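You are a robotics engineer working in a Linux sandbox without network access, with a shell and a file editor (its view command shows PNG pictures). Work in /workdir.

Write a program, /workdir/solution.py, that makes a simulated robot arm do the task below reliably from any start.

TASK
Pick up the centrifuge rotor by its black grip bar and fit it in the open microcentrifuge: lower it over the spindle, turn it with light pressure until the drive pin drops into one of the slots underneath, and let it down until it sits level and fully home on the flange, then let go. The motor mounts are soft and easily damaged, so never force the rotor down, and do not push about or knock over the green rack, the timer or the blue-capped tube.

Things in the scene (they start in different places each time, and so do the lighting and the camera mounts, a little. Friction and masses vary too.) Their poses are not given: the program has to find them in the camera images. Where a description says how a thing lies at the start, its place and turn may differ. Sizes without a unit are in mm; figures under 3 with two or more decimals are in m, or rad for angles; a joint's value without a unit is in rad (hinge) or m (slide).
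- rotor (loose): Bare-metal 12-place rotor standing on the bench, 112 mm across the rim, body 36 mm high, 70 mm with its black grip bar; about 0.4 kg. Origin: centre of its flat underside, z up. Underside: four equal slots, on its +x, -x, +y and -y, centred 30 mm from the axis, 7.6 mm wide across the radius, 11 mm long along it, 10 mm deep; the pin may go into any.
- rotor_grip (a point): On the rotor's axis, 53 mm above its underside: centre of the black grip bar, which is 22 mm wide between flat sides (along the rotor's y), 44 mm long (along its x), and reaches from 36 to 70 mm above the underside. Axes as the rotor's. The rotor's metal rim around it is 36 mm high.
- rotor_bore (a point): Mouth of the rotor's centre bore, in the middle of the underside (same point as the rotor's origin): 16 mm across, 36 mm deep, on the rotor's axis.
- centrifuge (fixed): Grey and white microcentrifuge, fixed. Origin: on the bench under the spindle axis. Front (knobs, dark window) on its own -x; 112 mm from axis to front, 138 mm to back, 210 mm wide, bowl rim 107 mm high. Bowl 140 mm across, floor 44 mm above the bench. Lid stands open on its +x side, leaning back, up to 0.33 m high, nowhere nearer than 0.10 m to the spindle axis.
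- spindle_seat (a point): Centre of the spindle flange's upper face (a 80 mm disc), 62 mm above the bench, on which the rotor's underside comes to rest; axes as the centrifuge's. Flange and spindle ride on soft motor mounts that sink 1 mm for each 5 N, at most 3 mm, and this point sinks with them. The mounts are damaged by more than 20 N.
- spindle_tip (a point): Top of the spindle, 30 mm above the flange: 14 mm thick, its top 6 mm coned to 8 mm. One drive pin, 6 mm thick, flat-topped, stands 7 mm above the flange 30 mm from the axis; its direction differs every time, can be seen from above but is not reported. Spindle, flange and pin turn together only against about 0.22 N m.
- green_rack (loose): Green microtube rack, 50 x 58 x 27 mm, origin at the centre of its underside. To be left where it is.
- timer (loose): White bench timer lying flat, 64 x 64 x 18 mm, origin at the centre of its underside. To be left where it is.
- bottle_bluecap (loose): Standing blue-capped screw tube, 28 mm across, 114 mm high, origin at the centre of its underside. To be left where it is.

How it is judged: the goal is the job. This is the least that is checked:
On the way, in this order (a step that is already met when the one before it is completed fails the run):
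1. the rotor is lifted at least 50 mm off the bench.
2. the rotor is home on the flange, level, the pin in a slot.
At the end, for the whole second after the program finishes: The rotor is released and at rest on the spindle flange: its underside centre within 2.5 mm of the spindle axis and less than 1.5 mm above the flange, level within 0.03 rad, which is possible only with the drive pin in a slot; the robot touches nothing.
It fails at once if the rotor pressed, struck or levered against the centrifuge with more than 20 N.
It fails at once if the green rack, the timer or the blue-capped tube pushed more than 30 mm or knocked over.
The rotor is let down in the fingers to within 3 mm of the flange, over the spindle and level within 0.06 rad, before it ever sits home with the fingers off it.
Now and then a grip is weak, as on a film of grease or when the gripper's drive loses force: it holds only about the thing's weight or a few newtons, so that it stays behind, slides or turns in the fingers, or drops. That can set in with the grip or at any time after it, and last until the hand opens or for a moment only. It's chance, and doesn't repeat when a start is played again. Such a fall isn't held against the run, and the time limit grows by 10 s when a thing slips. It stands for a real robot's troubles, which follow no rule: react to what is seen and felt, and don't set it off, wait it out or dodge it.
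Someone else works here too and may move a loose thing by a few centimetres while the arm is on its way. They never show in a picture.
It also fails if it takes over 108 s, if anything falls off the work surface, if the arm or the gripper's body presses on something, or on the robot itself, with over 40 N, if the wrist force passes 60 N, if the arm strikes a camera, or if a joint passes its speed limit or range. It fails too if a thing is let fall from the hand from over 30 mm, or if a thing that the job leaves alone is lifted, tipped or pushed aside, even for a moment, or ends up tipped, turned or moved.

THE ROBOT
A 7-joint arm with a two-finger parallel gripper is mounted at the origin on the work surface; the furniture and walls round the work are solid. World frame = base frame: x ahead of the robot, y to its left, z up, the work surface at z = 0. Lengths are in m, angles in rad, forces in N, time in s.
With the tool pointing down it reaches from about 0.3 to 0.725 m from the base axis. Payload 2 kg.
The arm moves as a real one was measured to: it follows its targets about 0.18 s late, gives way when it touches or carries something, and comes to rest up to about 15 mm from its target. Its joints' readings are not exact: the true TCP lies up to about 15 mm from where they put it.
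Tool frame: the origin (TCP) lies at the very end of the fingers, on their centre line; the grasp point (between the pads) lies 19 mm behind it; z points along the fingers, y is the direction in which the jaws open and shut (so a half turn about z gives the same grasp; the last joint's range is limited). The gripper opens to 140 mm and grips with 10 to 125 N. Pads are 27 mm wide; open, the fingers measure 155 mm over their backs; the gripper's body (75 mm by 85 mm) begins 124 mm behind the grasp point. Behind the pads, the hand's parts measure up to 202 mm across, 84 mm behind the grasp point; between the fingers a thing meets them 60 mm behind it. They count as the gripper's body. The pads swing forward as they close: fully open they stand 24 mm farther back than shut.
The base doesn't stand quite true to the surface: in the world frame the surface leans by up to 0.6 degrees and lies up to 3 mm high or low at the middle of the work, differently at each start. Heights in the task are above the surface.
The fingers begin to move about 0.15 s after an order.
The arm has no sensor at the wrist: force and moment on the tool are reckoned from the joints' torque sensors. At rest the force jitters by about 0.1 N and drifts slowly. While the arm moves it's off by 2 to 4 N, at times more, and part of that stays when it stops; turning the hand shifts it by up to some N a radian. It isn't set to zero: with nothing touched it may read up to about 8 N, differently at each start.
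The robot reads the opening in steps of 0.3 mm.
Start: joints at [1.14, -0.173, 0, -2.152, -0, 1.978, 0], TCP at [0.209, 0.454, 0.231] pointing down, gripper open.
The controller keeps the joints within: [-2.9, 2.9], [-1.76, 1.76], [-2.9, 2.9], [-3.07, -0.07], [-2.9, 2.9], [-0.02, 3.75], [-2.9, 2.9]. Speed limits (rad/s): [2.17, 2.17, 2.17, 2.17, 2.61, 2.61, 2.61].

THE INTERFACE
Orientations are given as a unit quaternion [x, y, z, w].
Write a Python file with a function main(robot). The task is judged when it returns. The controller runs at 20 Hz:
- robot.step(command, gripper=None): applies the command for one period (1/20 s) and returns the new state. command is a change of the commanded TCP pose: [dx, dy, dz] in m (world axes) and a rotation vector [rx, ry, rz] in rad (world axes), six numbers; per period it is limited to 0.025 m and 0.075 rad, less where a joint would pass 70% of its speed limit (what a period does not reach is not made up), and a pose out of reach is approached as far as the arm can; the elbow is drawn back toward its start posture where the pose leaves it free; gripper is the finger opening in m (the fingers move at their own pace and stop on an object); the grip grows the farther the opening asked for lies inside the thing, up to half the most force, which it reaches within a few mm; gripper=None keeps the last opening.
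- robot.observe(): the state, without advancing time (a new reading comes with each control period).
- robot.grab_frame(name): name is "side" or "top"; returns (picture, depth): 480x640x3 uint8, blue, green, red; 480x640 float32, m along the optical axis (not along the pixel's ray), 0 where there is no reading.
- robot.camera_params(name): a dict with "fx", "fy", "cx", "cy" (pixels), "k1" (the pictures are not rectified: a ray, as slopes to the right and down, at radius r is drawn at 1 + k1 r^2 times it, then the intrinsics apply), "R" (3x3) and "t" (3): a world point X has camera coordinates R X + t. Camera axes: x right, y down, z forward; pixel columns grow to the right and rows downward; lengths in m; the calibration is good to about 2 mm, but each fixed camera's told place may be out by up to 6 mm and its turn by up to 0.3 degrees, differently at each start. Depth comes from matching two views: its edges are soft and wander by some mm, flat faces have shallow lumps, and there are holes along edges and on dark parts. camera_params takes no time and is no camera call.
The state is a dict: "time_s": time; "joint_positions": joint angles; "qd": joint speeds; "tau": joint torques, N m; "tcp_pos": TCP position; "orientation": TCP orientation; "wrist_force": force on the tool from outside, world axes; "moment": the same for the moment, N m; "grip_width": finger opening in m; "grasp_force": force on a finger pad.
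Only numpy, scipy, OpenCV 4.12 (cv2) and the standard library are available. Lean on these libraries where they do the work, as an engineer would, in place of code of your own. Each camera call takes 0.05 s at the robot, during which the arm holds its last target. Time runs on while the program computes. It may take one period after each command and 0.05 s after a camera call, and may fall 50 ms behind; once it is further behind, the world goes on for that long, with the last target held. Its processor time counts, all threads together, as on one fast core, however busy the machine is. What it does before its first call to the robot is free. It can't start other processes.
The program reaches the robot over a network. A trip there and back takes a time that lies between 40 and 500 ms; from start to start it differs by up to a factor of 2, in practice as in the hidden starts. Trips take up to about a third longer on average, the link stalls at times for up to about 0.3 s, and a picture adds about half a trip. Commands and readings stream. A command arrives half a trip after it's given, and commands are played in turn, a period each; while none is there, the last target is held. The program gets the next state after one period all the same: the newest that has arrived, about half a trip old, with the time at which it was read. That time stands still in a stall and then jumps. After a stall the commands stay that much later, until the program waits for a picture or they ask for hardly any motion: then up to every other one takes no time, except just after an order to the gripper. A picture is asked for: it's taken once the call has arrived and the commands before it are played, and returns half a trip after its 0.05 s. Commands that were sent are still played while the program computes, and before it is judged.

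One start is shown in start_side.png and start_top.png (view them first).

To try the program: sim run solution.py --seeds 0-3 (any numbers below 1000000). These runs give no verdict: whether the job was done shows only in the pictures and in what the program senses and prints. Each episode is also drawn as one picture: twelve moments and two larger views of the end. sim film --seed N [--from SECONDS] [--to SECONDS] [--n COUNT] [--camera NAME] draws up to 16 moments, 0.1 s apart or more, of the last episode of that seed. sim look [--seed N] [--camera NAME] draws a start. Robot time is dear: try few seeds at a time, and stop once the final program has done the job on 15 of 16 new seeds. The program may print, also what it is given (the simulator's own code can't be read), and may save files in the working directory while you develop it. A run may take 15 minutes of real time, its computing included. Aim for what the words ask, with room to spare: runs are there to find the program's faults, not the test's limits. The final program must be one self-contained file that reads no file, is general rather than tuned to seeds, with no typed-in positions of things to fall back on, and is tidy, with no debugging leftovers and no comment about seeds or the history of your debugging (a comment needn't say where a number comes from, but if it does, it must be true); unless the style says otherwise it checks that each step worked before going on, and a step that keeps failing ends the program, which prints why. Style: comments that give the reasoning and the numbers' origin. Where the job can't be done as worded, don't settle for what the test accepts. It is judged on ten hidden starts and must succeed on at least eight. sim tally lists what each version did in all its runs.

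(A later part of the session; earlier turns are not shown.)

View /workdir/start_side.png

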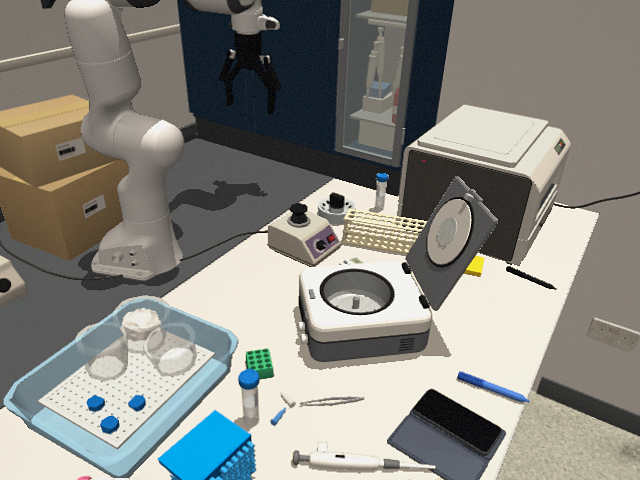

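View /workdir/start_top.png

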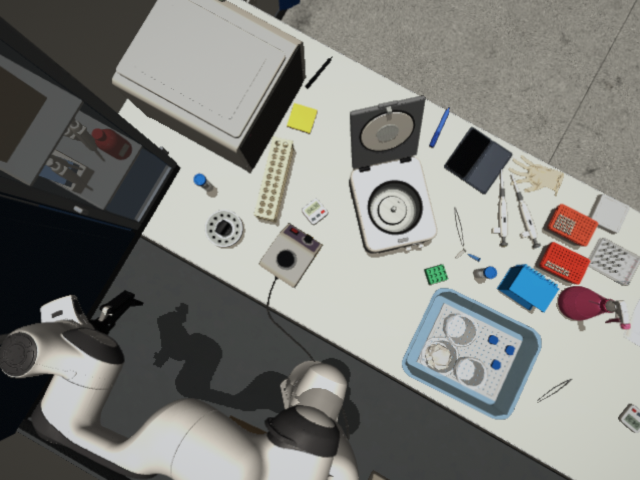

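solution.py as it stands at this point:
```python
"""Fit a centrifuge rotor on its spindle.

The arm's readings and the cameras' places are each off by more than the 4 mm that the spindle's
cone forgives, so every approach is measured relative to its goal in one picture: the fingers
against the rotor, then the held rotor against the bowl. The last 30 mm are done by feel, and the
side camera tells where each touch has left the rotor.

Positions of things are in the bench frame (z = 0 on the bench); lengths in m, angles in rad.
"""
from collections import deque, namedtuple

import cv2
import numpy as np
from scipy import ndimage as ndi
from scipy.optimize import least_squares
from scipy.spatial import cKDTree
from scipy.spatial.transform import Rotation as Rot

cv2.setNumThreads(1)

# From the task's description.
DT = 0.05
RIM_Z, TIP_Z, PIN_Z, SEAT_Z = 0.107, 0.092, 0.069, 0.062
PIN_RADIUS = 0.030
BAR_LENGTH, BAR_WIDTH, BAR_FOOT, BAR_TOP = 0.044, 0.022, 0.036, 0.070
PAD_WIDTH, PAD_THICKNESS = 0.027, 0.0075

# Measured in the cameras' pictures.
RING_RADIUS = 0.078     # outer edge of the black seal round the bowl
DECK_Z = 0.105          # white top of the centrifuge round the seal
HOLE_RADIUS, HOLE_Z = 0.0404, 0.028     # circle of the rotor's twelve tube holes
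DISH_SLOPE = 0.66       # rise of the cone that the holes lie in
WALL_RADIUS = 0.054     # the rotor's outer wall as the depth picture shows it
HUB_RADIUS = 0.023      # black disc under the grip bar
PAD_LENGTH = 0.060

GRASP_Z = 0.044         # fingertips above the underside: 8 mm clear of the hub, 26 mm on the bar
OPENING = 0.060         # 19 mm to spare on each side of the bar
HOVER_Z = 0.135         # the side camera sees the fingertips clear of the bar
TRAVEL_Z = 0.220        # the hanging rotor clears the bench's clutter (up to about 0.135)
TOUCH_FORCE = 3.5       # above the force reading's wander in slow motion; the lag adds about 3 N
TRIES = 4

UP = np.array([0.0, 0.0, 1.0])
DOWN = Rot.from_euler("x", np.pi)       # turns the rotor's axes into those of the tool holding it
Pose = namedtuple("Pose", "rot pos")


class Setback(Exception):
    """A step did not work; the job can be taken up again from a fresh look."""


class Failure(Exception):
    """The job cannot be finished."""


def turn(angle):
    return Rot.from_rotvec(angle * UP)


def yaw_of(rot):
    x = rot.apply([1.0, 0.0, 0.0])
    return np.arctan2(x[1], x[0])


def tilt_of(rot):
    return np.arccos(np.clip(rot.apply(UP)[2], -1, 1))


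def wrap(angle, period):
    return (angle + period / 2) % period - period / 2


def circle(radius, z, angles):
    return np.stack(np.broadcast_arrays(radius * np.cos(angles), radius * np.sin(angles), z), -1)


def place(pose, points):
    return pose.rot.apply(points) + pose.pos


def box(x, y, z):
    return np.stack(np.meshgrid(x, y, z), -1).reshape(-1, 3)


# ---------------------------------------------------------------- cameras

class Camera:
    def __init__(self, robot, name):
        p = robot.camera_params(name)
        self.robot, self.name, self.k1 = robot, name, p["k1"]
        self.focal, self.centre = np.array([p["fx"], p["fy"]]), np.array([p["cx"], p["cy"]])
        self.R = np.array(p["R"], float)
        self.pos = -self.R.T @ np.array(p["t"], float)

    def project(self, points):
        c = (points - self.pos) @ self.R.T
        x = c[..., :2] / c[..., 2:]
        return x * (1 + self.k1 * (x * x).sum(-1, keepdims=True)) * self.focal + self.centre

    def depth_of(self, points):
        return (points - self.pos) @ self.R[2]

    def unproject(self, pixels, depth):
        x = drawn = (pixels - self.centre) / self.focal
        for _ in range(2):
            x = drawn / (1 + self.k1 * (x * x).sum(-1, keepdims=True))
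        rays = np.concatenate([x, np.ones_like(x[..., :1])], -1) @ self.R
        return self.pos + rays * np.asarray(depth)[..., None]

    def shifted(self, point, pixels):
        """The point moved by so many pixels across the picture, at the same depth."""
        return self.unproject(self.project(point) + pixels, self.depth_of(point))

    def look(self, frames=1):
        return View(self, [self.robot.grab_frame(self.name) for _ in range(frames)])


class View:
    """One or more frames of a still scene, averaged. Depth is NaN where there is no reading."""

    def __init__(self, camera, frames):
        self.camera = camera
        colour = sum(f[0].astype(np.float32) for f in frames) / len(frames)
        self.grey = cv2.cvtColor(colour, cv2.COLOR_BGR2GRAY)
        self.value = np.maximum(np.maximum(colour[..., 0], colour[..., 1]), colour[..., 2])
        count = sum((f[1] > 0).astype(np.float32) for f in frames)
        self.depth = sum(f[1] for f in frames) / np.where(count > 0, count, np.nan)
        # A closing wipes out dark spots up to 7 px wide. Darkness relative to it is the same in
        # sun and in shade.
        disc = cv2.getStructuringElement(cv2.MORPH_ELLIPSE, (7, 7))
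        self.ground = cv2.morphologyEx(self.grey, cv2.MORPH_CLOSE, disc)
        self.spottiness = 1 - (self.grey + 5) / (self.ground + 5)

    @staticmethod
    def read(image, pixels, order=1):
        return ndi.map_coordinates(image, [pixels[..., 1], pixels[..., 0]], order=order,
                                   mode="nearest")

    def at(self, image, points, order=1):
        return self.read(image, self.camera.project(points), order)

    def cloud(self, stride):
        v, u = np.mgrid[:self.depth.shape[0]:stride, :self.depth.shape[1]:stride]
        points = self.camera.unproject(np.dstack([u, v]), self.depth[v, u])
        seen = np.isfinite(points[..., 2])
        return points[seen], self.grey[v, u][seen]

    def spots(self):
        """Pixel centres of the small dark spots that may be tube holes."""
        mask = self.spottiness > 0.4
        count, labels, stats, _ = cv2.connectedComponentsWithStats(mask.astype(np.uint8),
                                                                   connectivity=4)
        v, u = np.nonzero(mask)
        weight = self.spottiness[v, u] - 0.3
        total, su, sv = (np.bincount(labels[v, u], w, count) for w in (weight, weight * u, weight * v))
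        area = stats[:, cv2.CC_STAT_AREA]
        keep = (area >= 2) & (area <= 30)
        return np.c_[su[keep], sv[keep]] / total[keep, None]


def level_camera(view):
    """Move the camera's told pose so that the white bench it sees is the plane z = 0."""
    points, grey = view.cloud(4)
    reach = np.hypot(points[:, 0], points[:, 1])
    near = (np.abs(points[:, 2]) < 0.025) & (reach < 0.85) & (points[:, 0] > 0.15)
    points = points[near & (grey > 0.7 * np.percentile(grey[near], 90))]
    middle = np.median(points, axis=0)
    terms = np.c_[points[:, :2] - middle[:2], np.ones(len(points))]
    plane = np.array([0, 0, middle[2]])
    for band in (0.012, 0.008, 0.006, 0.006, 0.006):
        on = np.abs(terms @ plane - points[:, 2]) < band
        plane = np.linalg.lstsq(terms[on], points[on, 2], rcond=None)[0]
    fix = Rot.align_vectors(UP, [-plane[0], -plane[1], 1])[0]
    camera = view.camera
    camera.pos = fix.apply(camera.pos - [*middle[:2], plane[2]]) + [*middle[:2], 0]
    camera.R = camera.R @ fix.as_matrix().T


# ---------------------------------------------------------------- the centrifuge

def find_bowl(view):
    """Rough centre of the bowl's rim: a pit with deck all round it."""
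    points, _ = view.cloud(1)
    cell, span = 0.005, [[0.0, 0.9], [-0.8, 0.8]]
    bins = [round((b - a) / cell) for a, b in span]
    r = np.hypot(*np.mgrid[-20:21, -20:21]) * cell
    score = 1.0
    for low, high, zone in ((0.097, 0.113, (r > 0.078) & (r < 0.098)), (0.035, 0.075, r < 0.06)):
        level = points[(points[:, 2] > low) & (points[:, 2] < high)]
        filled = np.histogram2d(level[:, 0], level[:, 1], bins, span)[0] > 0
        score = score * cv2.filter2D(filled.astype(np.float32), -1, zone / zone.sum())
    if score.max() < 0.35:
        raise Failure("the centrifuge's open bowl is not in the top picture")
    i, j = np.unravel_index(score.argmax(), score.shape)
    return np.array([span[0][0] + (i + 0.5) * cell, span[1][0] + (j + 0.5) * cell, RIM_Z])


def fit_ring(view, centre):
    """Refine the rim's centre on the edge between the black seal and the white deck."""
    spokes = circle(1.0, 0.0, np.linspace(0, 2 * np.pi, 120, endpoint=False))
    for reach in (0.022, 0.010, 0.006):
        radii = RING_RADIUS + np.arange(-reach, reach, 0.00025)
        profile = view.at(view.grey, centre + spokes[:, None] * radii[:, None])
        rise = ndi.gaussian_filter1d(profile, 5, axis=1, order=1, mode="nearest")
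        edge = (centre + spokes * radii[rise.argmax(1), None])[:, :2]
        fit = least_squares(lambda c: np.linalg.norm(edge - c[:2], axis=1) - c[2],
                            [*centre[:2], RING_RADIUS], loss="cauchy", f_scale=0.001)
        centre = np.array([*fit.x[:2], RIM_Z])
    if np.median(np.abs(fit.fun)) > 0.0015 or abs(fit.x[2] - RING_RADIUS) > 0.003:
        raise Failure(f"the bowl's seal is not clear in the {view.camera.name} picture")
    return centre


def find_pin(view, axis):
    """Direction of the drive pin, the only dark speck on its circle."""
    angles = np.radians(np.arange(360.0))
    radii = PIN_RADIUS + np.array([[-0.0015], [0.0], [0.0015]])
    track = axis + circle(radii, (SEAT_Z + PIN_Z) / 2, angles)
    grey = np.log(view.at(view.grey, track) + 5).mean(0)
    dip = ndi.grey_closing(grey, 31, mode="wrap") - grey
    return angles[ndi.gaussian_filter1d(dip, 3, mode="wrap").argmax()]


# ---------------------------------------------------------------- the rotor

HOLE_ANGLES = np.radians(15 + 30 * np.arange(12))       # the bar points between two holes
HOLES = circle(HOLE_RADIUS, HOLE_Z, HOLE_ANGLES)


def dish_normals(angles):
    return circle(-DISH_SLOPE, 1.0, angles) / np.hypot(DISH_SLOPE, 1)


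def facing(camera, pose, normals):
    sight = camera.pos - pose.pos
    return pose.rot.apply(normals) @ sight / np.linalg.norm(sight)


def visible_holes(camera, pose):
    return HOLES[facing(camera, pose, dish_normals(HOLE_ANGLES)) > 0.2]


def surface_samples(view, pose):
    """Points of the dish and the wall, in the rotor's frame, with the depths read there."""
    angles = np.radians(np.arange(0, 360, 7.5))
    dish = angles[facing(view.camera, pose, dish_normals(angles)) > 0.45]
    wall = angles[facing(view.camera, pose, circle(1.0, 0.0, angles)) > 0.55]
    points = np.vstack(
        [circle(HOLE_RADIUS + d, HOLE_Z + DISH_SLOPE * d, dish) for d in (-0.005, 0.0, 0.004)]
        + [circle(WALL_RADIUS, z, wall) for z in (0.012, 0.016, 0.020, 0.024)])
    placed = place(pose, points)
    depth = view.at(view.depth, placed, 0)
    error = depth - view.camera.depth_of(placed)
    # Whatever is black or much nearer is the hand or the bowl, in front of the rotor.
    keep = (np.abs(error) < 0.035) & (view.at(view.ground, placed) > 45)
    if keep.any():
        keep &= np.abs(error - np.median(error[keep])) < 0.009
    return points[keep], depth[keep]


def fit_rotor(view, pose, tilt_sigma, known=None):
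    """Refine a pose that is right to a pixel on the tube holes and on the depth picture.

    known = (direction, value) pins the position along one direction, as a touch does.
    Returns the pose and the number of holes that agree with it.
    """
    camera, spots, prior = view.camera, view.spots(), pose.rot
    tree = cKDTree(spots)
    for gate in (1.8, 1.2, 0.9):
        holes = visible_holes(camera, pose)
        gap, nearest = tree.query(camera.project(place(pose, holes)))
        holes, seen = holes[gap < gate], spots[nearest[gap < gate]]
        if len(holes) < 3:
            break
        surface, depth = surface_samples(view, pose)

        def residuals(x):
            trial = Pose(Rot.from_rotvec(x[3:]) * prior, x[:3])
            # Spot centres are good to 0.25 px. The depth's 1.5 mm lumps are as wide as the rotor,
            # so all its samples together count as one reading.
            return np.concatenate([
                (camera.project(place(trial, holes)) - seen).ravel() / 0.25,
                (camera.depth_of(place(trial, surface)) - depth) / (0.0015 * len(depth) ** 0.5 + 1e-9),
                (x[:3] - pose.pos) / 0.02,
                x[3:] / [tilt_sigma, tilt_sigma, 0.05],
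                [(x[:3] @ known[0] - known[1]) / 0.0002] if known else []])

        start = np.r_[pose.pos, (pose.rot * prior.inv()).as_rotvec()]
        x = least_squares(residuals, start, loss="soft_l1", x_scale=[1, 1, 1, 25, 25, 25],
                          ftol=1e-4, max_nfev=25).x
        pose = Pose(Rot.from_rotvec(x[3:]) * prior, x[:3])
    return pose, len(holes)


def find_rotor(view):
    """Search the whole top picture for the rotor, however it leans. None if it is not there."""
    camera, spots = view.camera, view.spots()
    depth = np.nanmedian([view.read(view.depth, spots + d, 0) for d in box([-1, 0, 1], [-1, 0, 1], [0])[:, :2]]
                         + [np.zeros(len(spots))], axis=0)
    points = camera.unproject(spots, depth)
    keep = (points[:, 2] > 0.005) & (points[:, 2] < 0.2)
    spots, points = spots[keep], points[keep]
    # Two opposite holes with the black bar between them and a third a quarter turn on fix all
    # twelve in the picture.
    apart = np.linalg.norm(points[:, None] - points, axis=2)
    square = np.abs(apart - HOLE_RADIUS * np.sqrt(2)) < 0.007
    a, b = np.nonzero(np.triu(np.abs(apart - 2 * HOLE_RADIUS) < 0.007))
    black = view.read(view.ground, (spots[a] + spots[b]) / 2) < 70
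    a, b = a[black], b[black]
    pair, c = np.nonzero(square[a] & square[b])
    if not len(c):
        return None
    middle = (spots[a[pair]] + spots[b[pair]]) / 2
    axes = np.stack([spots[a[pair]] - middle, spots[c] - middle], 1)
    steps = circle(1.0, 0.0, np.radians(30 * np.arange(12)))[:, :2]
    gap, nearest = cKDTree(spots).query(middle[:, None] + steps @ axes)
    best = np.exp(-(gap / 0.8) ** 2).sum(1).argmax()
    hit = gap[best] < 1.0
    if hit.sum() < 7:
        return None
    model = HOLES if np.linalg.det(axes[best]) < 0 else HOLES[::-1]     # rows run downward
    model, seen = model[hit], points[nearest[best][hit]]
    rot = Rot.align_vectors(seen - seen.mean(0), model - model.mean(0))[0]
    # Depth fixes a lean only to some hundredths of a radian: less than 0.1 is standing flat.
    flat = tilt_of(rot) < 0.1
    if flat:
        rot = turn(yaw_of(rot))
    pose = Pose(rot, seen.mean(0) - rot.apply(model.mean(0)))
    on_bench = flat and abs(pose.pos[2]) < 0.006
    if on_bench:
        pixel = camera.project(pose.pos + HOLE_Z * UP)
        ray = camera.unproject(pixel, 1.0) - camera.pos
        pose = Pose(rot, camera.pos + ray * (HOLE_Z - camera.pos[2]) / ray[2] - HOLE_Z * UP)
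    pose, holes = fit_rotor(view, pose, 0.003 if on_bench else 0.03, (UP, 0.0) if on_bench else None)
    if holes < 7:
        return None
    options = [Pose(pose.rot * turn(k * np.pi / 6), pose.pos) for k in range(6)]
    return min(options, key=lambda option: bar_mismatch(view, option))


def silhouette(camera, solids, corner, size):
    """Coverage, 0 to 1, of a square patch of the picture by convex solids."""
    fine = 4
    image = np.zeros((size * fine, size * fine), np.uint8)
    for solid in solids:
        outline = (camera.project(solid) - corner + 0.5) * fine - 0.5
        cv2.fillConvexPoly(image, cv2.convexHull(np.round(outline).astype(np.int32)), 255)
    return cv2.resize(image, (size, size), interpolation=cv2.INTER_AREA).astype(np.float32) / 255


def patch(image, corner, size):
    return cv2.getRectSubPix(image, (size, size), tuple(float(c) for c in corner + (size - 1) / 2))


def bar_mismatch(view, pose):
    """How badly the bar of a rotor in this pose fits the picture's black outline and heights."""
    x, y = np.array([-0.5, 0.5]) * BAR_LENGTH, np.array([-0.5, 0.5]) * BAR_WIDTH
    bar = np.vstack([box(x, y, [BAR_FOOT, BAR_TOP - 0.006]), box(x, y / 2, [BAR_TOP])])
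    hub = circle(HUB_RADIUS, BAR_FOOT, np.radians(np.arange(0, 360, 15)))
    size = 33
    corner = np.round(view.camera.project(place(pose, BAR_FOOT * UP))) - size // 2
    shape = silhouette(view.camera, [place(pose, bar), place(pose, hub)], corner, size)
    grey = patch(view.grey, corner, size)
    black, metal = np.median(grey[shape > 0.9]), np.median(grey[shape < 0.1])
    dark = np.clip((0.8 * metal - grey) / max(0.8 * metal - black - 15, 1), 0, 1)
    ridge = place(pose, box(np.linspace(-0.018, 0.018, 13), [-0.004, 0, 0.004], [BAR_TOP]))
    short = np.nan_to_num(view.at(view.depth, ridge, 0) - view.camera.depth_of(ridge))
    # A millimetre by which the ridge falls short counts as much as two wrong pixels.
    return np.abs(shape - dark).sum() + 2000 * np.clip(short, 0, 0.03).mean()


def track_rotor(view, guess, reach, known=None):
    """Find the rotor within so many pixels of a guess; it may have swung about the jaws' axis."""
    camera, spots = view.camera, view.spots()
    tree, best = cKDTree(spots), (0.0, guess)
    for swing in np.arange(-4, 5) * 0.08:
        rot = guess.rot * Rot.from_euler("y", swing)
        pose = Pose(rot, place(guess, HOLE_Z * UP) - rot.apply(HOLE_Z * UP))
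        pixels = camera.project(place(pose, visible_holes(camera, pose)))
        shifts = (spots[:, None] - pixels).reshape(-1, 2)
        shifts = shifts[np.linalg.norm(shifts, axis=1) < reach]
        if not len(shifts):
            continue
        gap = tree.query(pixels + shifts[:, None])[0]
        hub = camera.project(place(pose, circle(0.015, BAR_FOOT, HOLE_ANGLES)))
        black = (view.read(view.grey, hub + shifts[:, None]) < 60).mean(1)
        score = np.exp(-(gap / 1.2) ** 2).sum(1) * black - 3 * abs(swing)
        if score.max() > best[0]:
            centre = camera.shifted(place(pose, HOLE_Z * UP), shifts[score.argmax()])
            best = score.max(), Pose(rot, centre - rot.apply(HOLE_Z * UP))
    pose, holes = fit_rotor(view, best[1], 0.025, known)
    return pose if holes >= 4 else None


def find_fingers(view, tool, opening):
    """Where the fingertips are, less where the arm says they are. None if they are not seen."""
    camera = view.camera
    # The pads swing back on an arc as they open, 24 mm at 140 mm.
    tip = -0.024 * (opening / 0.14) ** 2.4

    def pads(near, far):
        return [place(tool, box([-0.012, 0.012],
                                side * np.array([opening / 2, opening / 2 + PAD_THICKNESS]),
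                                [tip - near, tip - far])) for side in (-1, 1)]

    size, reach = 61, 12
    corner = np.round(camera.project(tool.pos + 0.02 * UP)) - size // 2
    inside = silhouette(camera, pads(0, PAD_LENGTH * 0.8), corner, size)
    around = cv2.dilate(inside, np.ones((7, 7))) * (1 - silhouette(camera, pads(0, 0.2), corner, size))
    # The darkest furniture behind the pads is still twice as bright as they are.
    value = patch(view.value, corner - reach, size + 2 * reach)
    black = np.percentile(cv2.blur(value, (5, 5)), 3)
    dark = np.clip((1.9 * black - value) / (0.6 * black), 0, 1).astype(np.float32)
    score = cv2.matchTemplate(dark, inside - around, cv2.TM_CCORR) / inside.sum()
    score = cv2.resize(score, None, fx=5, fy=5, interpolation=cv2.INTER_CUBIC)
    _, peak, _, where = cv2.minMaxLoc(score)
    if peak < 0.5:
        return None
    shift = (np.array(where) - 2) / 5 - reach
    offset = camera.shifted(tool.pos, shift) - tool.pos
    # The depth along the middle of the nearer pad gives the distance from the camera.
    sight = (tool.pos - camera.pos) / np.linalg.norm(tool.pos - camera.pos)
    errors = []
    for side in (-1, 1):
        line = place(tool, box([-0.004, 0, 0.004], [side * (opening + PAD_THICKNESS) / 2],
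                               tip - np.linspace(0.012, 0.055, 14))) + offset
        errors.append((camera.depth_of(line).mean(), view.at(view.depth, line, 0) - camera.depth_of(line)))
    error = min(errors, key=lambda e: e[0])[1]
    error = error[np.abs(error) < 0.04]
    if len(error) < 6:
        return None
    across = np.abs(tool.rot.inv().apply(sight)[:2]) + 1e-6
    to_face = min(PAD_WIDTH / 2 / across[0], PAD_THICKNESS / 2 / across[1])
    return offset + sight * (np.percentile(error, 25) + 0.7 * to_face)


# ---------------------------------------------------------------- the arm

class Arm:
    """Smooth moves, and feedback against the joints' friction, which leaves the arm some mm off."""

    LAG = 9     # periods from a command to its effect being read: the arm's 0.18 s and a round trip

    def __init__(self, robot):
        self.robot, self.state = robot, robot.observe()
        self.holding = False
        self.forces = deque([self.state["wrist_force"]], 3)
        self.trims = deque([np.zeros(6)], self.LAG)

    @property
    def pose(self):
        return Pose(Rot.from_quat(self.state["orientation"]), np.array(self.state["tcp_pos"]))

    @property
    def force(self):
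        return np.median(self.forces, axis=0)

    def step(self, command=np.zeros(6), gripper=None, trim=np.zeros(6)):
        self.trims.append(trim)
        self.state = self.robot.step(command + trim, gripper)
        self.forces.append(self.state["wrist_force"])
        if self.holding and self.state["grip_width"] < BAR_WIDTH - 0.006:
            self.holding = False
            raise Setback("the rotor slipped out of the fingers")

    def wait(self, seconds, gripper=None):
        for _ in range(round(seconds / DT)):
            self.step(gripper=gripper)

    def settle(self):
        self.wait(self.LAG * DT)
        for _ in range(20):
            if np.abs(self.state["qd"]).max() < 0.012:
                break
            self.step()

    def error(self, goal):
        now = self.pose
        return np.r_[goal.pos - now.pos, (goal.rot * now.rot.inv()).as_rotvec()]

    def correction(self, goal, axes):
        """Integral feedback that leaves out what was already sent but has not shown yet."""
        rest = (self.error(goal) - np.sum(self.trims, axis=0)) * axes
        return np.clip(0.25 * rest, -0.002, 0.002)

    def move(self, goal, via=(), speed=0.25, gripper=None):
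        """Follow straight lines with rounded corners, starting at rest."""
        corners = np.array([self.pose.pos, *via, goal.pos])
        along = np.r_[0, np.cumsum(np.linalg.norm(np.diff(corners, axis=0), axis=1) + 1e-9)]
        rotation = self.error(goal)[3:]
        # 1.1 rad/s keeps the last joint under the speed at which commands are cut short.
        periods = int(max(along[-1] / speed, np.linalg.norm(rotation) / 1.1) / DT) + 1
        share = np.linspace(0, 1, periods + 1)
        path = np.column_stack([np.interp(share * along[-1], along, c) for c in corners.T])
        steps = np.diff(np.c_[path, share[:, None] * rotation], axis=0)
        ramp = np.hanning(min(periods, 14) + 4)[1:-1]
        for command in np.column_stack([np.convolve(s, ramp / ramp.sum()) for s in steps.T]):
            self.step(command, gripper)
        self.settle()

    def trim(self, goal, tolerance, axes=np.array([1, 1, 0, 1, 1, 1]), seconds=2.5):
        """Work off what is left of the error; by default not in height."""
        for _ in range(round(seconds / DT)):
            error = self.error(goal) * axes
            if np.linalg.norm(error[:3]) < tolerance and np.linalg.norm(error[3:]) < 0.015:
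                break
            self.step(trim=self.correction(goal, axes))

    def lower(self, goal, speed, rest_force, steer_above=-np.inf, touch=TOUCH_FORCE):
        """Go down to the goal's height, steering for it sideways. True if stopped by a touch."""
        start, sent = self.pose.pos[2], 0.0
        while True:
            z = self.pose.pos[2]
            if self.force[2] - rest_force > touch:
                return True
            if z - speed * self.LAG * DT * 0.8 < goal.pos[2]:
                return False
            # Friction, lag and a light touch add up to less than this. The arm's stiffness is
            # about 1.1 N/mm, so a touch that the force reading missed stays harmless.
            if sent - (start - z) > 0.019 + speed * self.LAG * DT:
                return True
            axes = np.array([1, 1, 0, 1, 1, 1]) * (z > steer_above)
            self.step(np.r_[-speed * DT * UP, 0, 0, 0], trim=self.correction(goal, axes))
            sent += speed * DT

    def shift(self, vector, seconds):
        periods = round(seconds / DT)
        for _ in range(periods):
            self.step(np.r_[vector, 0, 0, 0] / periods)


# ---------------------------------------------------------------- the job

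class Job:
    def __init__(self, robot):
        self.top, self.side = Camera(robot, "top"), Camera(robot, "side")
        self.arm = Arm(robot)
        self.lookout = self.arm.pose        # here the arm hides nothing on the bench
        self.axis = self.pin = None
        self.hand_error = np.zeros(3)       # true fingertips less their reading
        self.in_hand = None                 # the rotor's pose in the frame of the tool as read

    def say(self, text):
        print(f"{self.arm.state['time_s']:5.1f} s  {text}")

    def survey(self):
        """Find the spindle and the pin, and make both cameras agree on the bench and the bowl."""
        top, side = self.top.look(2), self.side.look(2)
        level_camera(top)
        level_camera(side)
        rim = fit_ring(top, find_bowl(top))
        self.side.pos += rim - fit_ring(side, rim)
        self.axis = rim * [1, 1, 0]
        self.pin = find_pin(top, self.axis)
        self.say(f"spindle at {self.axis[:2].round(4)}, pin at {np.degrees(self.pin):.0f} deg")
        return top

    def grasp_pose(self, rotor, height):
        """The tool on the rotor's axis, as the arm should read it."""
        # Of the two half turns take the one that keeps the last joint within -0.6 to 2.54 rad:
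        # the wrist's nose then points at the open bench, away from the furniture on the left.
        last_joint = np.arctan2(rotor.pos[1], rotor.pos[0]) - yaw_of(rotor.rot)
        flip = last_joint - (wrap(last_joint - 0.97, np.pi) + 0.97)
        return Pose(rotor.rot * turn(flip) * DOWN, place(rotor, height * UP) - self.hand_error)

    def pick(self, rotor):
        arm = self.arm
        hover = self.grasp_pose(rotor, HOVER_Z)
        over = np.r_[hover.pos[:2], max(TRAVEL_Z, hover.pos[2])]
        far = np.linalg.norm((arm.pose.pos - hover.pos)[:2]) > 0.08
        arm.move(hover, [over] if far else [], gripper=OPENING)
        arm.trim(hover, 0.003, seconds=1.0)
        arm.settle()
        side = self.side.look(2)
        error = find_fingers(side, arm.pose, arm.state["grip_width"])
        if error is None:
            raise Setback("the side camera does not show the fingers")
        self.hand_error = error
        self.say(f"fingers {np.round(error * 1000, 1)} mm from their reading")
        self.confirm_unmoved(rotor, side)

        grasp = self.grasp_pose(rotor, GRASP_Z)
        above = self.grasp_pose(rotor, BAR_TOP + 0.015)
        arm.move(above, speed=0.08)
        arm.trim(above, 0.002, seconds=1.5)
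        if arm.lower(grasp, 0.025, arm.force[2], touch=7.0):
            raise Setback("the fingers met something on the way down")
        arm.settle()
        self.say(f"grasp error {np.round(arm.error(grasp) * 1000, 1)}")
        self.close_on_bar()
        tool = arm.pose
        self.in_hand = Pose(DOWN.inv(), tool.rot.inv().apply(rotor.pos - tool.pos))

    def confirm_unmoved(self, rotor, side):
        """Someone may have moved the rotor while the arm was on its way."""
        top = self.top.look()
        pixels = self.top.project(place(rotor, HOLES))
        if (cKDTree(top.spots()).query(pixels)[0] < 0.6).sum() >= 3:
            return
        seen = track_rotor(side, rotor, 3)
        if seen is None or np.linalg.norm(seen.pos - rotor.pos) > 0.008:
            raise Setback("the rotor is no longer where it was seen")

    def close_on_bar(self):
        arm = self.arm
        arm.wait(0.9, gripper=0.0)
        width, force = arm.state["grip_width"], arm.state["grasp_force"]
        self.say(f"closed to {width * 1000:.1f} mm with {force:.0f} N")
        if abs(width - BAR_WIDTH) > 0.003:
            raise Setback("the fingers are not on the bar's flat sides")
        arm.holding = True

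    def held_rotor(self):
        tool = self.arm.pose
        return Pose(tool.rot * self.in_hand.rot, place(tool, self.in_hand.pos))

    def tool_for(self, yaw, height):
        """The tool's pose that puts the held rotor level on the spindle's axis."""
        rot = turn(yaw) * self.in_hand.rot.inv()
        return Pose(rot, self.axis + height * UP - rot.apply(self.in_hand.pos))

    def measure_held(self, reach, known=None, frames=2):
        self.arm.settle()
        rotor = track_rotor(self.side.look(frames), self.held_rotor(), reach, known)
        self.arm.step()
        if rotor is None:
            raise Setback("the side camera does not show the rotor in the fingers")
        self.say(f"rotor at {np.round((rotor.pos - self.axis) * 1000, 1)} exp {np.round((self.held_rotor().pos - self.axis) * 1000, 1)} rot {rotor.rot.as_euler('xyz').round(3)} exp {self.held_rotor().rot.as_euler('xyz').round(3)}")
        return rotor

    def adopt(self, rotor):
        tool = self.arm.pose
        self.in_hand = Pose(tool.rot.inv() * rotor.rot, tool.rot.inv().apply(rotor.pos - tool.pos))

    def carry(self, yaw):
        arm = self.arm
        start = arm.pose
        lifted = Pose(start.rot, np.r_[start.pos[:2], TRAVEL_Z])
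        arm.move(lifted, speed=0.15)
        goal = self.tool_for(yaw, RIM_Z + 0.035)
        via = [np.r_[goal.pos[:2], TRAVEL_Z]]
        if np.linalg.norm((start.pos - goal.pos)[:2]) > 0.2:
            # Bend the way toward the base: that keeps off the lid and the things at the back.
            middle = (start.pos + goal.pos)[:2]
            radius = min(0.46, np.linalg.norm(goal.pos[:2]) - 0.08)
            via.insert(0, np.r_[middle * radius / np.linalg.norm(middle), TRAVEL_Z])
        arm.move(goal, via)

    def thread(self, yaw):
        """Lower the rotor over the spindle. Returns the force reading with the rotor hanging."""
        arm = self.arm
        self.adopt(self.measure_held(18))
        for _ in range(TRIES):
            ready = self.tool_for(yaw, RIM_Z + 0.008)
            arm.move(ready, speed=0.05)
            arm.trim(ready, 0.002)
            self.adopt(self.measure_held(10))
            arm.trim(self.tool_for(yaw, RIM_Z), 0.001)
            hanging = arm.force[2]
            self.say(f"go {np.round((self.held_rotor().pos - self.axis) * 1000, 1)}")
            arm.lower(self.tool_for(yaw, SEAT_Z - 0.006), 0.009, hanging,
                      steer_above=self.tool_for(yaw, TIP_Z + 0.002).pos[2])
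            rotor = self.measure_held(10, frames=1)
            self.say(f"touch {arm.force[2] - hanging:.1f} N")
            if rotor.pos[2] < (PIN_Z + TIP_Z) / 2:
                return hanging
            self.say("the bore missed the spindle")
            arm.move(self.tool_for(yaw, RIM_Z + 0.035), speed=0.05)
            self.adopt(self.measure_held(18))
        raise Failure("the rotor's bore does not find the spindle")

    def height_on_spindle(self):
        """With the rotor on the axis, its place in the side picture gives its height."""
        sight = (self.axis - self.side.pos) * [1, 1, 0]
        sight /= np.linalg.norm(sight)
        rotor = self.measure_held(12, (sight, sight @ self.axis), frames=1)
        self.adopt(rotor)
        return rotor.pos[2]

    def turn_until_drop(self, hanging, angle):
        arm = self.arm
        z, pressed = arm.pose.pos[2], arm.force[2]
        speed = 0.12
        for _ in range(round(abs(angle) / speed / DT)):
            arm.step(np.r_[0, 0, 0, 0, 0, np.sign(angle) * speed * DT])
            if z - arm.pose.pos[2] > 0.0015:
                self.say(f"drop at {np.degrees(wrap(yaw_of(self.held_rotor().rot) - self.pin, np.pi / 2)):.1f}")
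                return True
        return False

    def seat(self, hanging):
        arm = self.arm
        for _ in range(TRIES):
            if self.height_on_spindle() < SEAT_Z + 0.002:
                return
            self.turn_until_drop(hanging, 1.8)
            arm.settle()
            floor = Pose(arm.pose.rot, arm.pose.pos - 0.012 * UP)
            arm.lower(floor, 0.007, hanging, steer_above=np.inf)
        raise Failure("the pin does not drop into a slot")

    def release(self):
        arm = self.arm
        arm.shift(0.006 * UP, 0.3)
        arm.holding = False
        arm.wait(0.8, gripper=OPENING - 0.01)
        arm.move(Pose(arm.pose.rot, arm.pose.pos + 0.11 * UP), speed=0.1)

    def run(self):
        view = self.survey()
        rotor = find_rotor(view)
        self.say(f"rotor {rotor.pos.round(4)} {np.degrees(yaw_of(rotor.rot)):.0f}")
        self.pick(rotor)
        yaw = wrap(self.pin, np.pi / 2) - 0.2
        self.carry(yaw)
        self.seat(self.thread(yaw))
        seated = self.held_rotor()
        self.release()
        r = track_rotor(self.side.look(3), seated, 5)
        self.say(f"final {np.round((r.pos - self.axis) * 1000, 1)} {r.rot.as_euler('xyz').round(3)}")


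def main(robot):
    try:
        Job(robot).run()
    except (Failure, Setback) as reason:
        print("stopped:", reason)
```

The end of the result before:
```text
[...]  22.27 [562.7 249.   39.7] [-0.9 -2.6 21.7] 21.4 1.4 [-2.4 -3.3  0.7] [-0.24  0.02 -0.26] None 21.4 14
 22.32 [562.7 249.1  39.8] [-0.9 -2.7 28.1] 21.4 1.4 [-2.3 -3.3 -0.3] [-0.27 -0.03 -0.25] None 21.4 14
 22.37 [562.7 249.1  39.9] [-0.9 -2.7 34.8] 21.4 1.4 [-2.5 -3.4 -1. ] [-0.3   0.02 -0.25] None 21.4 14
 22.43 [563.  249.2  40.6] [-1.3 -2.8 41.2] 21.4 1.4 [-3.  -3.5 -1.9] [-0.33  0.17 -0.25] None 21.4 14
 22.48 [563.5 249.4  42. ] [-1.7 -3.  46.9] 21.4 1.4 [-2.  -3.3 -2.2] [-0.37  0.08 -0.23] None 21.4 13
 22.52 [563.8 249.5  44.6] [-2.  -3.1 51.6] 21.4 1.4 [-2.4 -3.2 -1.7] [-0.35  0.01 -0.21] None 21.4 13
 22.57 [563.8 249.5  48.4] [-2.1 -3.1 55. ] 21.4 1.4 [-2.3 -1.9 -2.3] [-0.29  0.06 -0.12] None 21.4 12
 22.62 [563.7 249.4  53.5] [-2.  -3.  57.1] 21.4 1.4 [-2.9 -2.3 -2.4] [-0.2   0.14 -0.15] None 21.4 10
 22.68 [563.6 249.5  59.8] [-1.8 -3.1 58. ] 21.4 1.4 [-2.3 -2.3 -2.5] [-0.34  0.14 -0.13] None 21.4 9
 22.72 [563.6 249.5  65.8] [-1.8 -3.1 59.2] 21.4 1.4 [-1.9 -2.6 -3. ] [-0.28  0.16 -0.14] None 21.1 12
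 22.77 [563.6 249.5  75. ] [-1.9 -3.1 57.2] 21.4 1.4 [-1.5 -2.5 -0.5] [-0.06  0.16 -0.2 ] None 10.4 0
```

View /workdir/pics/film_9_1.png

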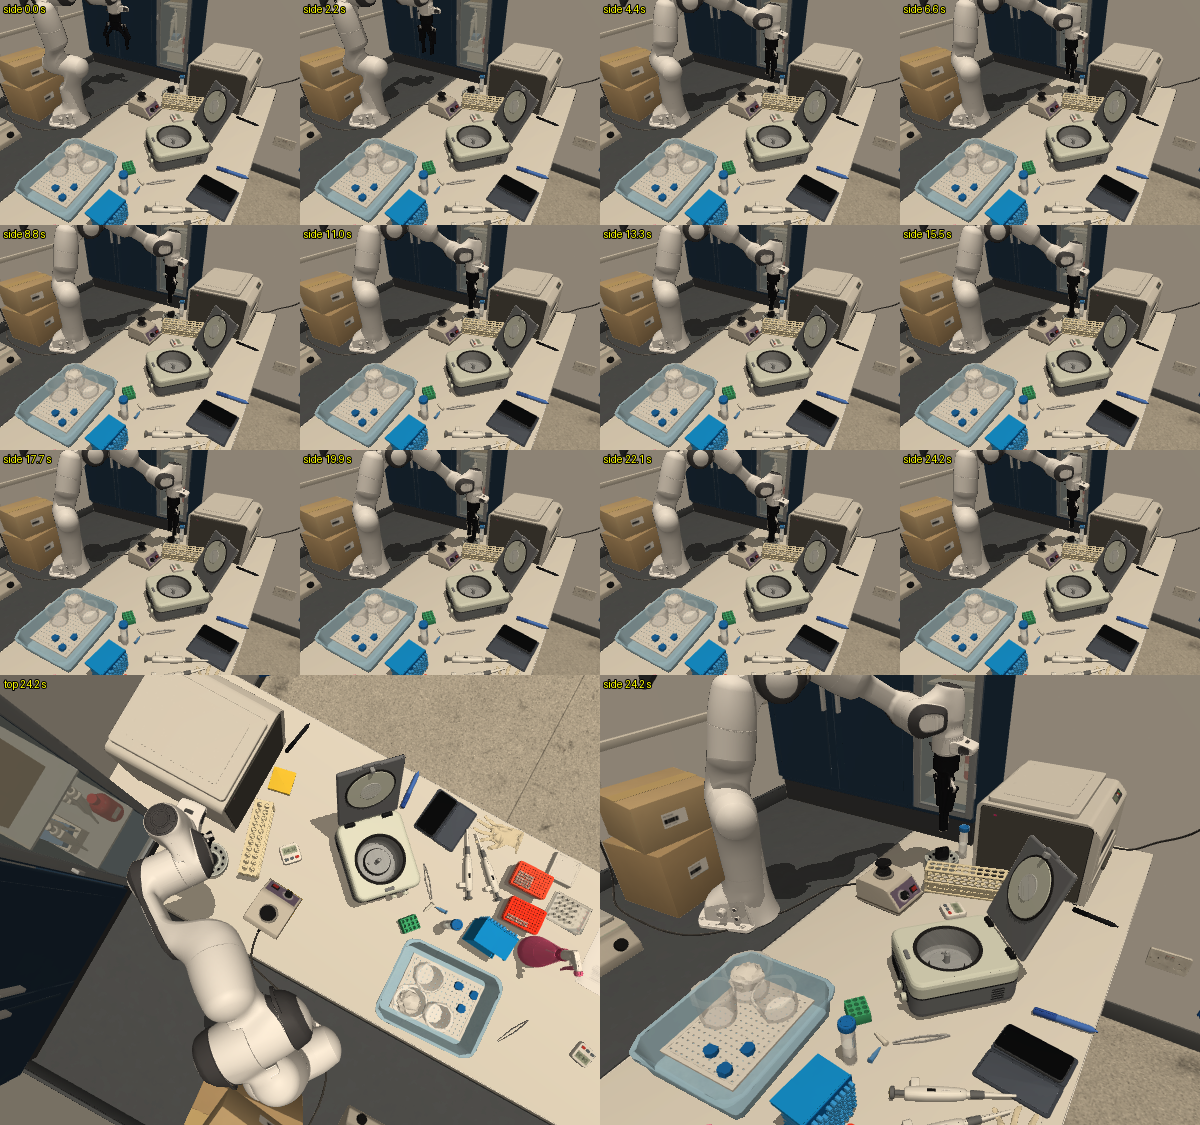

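```bash
cd /workdir; python3 - <<'E'
s=open('solution.py').read()
s=s.replace('''    # The pads swing back on an arc as they open, 24 mm at 140 mm.
    tip = -0.024 * (opening / 0.14) ** 2.4
''','''    # The pads swing back on an arc as they open, 24 mm at 140 mm. Their outline in the picture
    # ends 4.5 mm short of where they touch, as measured against the top of the bar.
    tip = -0.024 * (opening / 0.14) ** 2.4 - 0.0045
''')
a=s.index("    def move(self");b=s.index("    def trim(self")
s=s[:a]+'''    def move(self, goal, via=(), speed=0.25, gripper=None, until=lambda: False):
        """Follow straight lines with rounded corners, starting at rest."""
        start = self.pose
        corners = np.array([start.pos, *via, goal.pos])
        along = np.r_[0, np.cumsum(np.linalg.norm(np.diff(corners, axis=0), axis=1) + 1e-9)]
        # Turn the way that keeps the last joint in its range, which need not be the short way.
        spin = bearing(goal.pos) - bearing(start.pos) - last_joint(goal) + last_joint(start)
        lean = (start.rot.inv() * turn(-spin) * goal.rot).as_rotvec()
        # 1.1 rad/s keeps the last joint under the speed at which commands are cut short.
        periods = int(max(along[-1] / speed, abs(spin) / 1.1, np.linalg.norm(lean) / 0.4) / DT) + 1
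        share = np.linspace(0, 1, periods + 1)
        path = [np.interp(share * along[-1], along, c) for c in corners.T]
        ramp = np.hanning(min(periods, 14) + 4)[1:-1]
        *steps, progress = (np.convolve(np.diff(c), ramp / ramp.sum()) for c in (*path, share))
        done = np.r_[0, np.cumsum(progress)][:, None]
        rots = turn(done * spin) * start.rot * Rot.from_rotvec(done * lean)
        for command in np.column_stack([*steps, (rots[1:] * rots[:-1].inv()).as_rotvec()]):
            if until():
                break
            self.step(command, gripper)
        self.settle()

'''+s[b:]
s=s.replace('''def circle(radius''','''def bearing(point):
    return np.arctan2(point[1], point[0])


def last_joint(tool):
    """About the angle of the arm's last joint with the tool pointing down in this pose."""
    return wrap(bearing(tool.pos) - yaw_of(tool.rot), 2 * np.pi)


def circle(radius''',1)
s=s.replace('''    x = rot.apply([1.0, 0.0, 0.0])
    return np.arctan2(x[1], x[0])''','''    return bearing(rot.apply([1.0, 0.0, 0.0]))''')
s=s.replace('''        last_joint = np.arctan2(rotor.pos[1], rotor.pos[0]) - yaw_of(rotor.rot)
        flip = last_joint - (wrap(last_joint - 0.97, np.pi) + 0.97)
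''','''        flip = np.pi * np.round((last_joint(rotor) - 0.97) / np.pi)
''')
s=s.replace('''    def step(self, command=np''','''    @property
    def grip_is_weak(self):
        return self.state["grasp_force"] < 40       # a sound grip reads 63 N

    def step(self, command=np''')
a=s.index("    def close_on_bar");b=s.index("    def held_rotor")
s=s[:a]+'''    def close_on_bar(self):
        arm = self.arm
        for _ in range(TRIES):
            arm.wait(1.0, gripper=0.0)
            width, force = arm.state["grip_width"], arm.state["grasp_force"]
            self.say(f"closed to {width * 1000:.1f} mm with {force:.0f} N")
            # The pads give by about 2 mm.
            if not BAR_WIDTH - 0.005 < width < BAR_WIDTH + 0.003:
                raise Setback("the fingers are not on the bar's flat sides")
            if not arm.grip_is_weak:
                arm.holding = True
                return
            arm.wait(0.7, gripper=OPENING)
        raise Failure("the grip stays too weak to lift the rotor")

'''+s[b:]
s=s.replace('''        arm.move(lifted, speed=0.15)
''','''        arm.move(lifted, speed=0.15, until=lambda: arm.grip_is_weak)
        if arm.grip_is_weak:
            raise Setback("the grip went weak on lifting")
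''')
s=s.replace('''        tool = arm.pose
        self.in_hand = Pose(DOWN.inv(), tool.rot.inv().apply(rotor.pos - tool.pos))
''','''        self.picked_at = arm.pose
        self.adopt(Pose(arm.pose.rot * DOWN.inv(), rotor.pos))
''')
s=s.replace('''        self.in_hand = None  ''','''        self.picked_at = None               # the tool's pose at the last grasp
        self.in_hand = None  ''')
a=s.index("    def release(self")
s=s[:a]+'''    def release(self):
        arm = self.arm
        arm.holding = False
        # Take up the arm's spring first, or the fingers would plunge as they open.
        arm.shift(0.006 * UP, 0.3)
        arm.wait(0.8, gripper=OPENING - 0.01)
        self.rise()

    def rise(self):
        tool = self.arm.pose
        if tool.pos[2] < TRAVEL_Z - 0.01:
            back = tool.pos + tool.rot.apply(-0.03 * UP)
            self.arm.move(Pose(tool.rot, np.r_[back[:2], max(back[2], TRAVEL_Z)]), [back], speed=0.15)

    def put_back(self):
        """Set the rotor down where it was picked up."""
        arm, spot = self.arm, self.picked_at
        if np.linalg.norm((arm.pose.pos - spot.pos)[:2]) > 0.03:
            self.rise()
            self.travel(Pose(spot.rot, np.r_[spot.pos[:2], TRAVEL_Z]))
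        hanging = arm.force[2]
        if not arm.lower(Pose(spot.rot, spot.pos + 0.035 * UP), 0.06, hanging, touch=6.0):
            arm.lower(Pose(spot.rot, spot.pos - 0.01 * UP), 0.015, hanging)
        arm.settle()
        self.release()

    def start_over(self):
        """Get the hand empty and out of the top camera's way, and look again."""
        arm = self.arm
        try:
            arm.settle()
            if arm.holding:
                self.put_back()
        except Setback as reason:
            self.say(reason)
            arm.settle()
        arm.wait(0.4, gripper=OPENING)
        self.rise()
        joint = np.clip(bearing(self.lookout) - yaw_of(arm.pose.rot), 0.0, 2.0)
        self.travel(Pose(turn(bearing(self.lookout) - joint) * DOWN, self.lookout))
        return self.top.look(2)

    def check_home(self, seated):
        rotor = track_rotor(self.side.look(2), seated, 8, self.on_axis())
        self.say(f"final {np.round((rotor.pos - self.axis) * 1000, 1)} {rotor.rot.as_euler('xyz').round(3)}")
        if rotor is None or rotor.pos[2] > SEAT_Z + 0.003:
            raise Setback("the released rotor is not seen home")

    def run(self):
        view = self.survey()
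        for _ in range(TRIES + 1):
            rotor = find_rotor(view)
            if rotor is None:
                raise Failure("no upright rotor is in the top picture")
            self.say(f"rotor at {rotor.pos.round(4)}, turned {np.degrees(yaw_of(rotor.rot)):.0f} deg, "
                     f"leaning {np.degrees(tilt_of(rotor.rot)):.0f} deg")
            try:
                self.pick(rotor)
                yaw = wrap(self.pin - 0.2, np.pi / 2)
                self.carry(yaw)
                self.seat(self.thread(yaw))
                seated = self.held_rotor()
                self.release()
                self.check_home(seated)
                self.say("the rotor is home and released")
                return
            except Setback as reason:
                self.say(reason)
                view = self.start_over()
        raise Failure("too many setbacks")


def main(robot):
    try:
        Job(robot).run()
    except Failure as reason:
        print("stopped:", reason)
'''
s=s.replace("self.lookout = self.arm.pose    ","self.lookout = self.arm.pose.pos")
a=s.index("        goal = self.tool_for(yaw, RIM_Z + 0.035)");b=s.index("    def thread(")
s=s[:a]+'''        self.travel(self.tool_for(yaw, RIM_Z + 0.035))

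    def travel(self, goal, gripper=None):
        """Cross the bench at travel height and come down on the goal from above."""
        start, via = self.arm.pose.pos, []
        if abs(bearing(start) - bearing(goal.pos)) > 0.5 and min(bearing(start), bearing(goal.pos)) < 0.3:
            # Bend the way toward the base: that keeps off the lid and the things at the back.
            radius = min(0.46, np.linalg.norm(self.axis) - 0.08)
            via.append(circle(radius, TRAVEL_Z, (bearing(start) + bearing(goal.pos)) / 2))
        if goal.pos[2] < TRAVEL_Z:
            via.append(np.r_[goal.pos[:2], TRAVEL_Z])
        self.arm.move(goal, via, gripper=gripper)

'''+s[b:]
s=s.replace('''        over = np.r_[hover.pos[:2], max(TRAVEL_Z, hover.pos[2])]
        far = np.linalg.norm((arm.pose.pos - hover.pos)[:2]) > 0.08
        arm.move(hover, [over] if far else [], gripper=OPENING)
        arm.trim(hover, 0.003, seconds=1.0)
        arm.settle()
''','''        self.travel(hover, OPENING)
''')
a=s.index("    def height_on_spindle");b=s.index("        self.adopt(rotor)\n        return rotor.pos[2]")
s=s[:a]+'''    def on_axis(self):
        """What the side camera judges worst, the distance, is known for a rotor on the spindle."""
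        sight = (self.axis - self.side.pos) * [1, 1, 0]
        sight /= np.linalg.norm(sight)
        return sight, sight @ self.axis

    def height_on_spindle(self):
        rotor = self.measure_held(12, self.on_axis(), frames=1)
'''+s[b:]
open('solution.py','w').write(s)
E
cat > touch.py <<'E'

_cu=Job.confirm_unmoved
def _t(self,rotor,side):
    r=_cu(self,rotor,side);self._r=rotor
    s=track_rotor(side,rotor,4);print('side-top',s and (s.pos-rotor.pos)*1e3)
    return r
Job.confirm_unmoved=_t
_cl=Job.close_on_bar
def _c(self):
    _cl(self);v=self.top.look();px=self.top.project(place(self._r,HOLES));sp=v.spots();g,n=cKDTree(sp).query(px)
    print('closing shift mm (x,y)',(-(sp[n]-px)[g<2.5][:,::-1]*3).round(1).tolist())
Job.close_on_bar=_c
E
cat solution.py tail.py touch.py > dev.py; sim run dev.py --seeds 1-3
```

```text
seed 1: ran (45.53 s, 0.09 s of it while the program computed)
  peaks (forces smoothed over 0.04 s; joint_speed as a share of its limit): {'wrist_N': 6.21, 'joint_speed': 0.23}
  printed:
      0.0 s  spindle at [ 0.5266 -0.2713], pin at 107 deg
      0.0 s  rotor at [ 0.5475  0.2591 -0.    ], turned 21 deg, leaning 0 deg
      5.3 s  fingers [-13.9  10.4  -1.4] mm from their reading
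    side-top [0.22277018 0.28721842 0.93313085]
     11.8 s  grasp error [-0.1  0.2  0.7  0.9 -0.3 -0.1]
     12.8 s  closed to 19.4 mm with 65 N
    closing shift mm (x,y) [[-0.2, 1.4], [0.1, 1.5], [0.3, 2.1]]
     22.2 s  rotor at [  1.6  13.  142.5] exp [ -2.3   5.4 143.7] rot [ 0.015 -0.011  0.081] exp [0.002 0.005 0.075]
     27.9 s  rotor at [1.400e+00 1.000e-01 1.166e+02] exp [  0.7  -0.3 116.5] rot [-0.    -0.003  0.092] exp [0.001 0.001 0.097]
     28.4 s  go [ 1.100e+00 -1.000e-01  1.166e+02]
     36.0 s  rotor at [-0.3  0.4 67.6] exp [-0.   1.3 66.7] rot [-0.006  0.013  0.107] exp [0.001 0.    0.101]
     36.0 s  touch 5.1 N
     36.8 s  rotor at [-0.2  0.1 67.8] exp [-0.1  1.4 66.6] rot [-0.006  0.008  0.102] exp [0.001 0.    0.101]
     38.3 s  drop at -3.7
     40.5 s  rotor at [-0.1  0.1 61.1] exp [-3.6 -1.2 61.1] rot [-0.005  0.011  0.285] exp [-0.004  0.006  0.276]
     43.6 s  final [-0.2  0.1 61.1] [-0.007  0.011  0.284]
     43.6 s  the rotor is home and released
    tag 41206
seed 2: ran (57.13 s, 0.11 s of it while the program computed)
  peaks (forces smoothed over 0.04 s; joint_speed as a share of its limit): {'wrist_N': 6.95, 'joint_speed': 0.24}; upsets: ['rotor was moved 19 mm at 3.2 s']
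  printed:
      0.0 s  spindle at [ 0.4453 -0.2643], pin at 288 deg
      0.0 s  rotor at [0.5018 0.3318 0.    ], turned 21 deg, leaning 0 deg
      5.0 s  fingers [-7.4  8.2 -6.3] mm from their reading
      5.0 s  the rotor is no longer where it was seen
     12.8 s  rotor at [ 0.5182  0.3229 -0.    ], turned 21 deg, leaning 0 deg
     17.3 s  fingers [-7.1  9.4 -6.2] mm from their reading
    side-top [-2.29987075  1.52252958  0.72603876]
     23.4 s  grasp error [ 0.  -0.1  3.  -0.3 -0.8 -0.5]
     24.4 s  closed to 19.4 mm with 65 N
    closing shift mm (x,y) [[-5.4, -0.9], [2.2, -2.8], [2.0, -2.0], [1.5, -2.2], [1.7, -3.1]]
     33.9 s  rotor at [ -2.   14.7 150.2] exp [-11.4   5.8 147. ] rot [0.007 0.002 0.11 ] exp [0.007 0.023 0.113]
     39.7 s  rotor at [ -0.4  -1.4 115.1] exp [ -0.3   0.3 113.8] rot [0.009 0.003 0.118] exp [ 0.    -0.     0.114]
     40.2 s  go [  0.5  -0.3 114.9]
     47.8 s  rotor at [ 0.7 -1.2 68.5] exp [ 1.3  1.5 67.2] rot [-0.014 -0.003  0.112] exp [ 0.003 -0.004  0.111]
     47.8 s  touch 6.0 N
     48.6 s  rotor at [ 0.6 -0.  67.6] exp [ 1.3  1.5 67.2] rot [-0.011 -0.002  0.114] exp [ 0.003 -0.004  0.111]
     50.8 s  drop at -0.7
     52.1 s  rotor at [ 0.9  0.  61.7] exp [-2.2  1.4 61.1] rot [-0.011  0.005  0.353] exp [-0.011 -0.002  0.344]
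     55.2 s  final [ 1.  0. 62.] [-0.008  0.004  0.351]
     55.2 s  the rotor is home and released
    tag 43008
seed 3: ran (55.63 s, 0.08 s of it while the program computed)
  peaks (forces smoothed over 0.04 s; joint_speed as a share of its limit): {'wrist_N': 6.56, 'joint_speed': 0.23}; upsets: ['rotor was moved 25 mm at 2.1 s']
  printed:
      0.0 s  spindle at [ 0.5381 -0.2922], pin at 182 deg
      0.0 s  rotor at [ 0.4637  0.3478 -0.    ], turned -157 deg, leaning 0 deg
      4.6 s  fingers [-6.6 -4.6 -1.3] mm from their reading
      4.6 s  the rotor is no longer where it was seen
     12.3 s  rotor at [ 0.451   0.3693 -0.    ], turned 23 deg, leaning 0 deg
     16.5 s  fingers [-6.6 -2.8 -2.2] mm from their reading
    side-top [ 1.91402777  2.89066924 -0.79532666]
     21.5 s  grasp error [-0.2  0.2 -0.2  1.3  0.3 -1. ]
     22.5 s  closed to 19.1 mm with 65 N
    closing shift mm (x,y) [[-0.3, 2.2], [0.1, 2.1], [-0.2, 2.8], [-0.9, 2.4]]
     32.2 s  rotor at [  7.6  21.7 143.7] exp [ -5.9  12.9 143.2] rot [ 0.04  -0.002 -0.142] exp [ 0.036  0.013 -0.144]
     37.7 s  rotor at [ -0.5  -1.3 118.1] exp [  0.4  -0.2 117.2] rot [-0.001  0.004 -0.163] exp [ 0.     0.    -0.165]
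     38.2 s  go [ -0.2  -1.  118. ]
     46.2 s  rotor at [-0.5 -0.9 68.4] exp [ 0.9  0.9 67.1] rot [ 0.001  0.002 -0.17 ] exp [-0.001 -0.002 -0.166]
     46.2 s  touch 5.1 N
     47.0 s  rotor at [-0.6  0.1 67.7] exp [ 0.9  0.9 67.2] rot [ 0.002  0.01  -0.158] exp [-0.001 -0.002 -0.166]
     49.5 s  drop at 1.3
     50.7 s  rotor at [ 0.3  0.  61.3] exp [-2.   0.2 61.2] rot [-0.005 -0.007  0.076] exp [-0.     0.008  0.097]
     53.8 s  final [ 0.4 -0.  61.3] [-0.012  0.008  0.093]
     53.8 s  the rotor is home and released
    tag 42491
seed 1 drawn, picture: /workdir/pics/film_12_1.png
seed 2 drawn, picture: /workdir/pics/film_12_2.png
seed 3 drawn, picture: /workdir/pics/film_12_3.png
3 run
```

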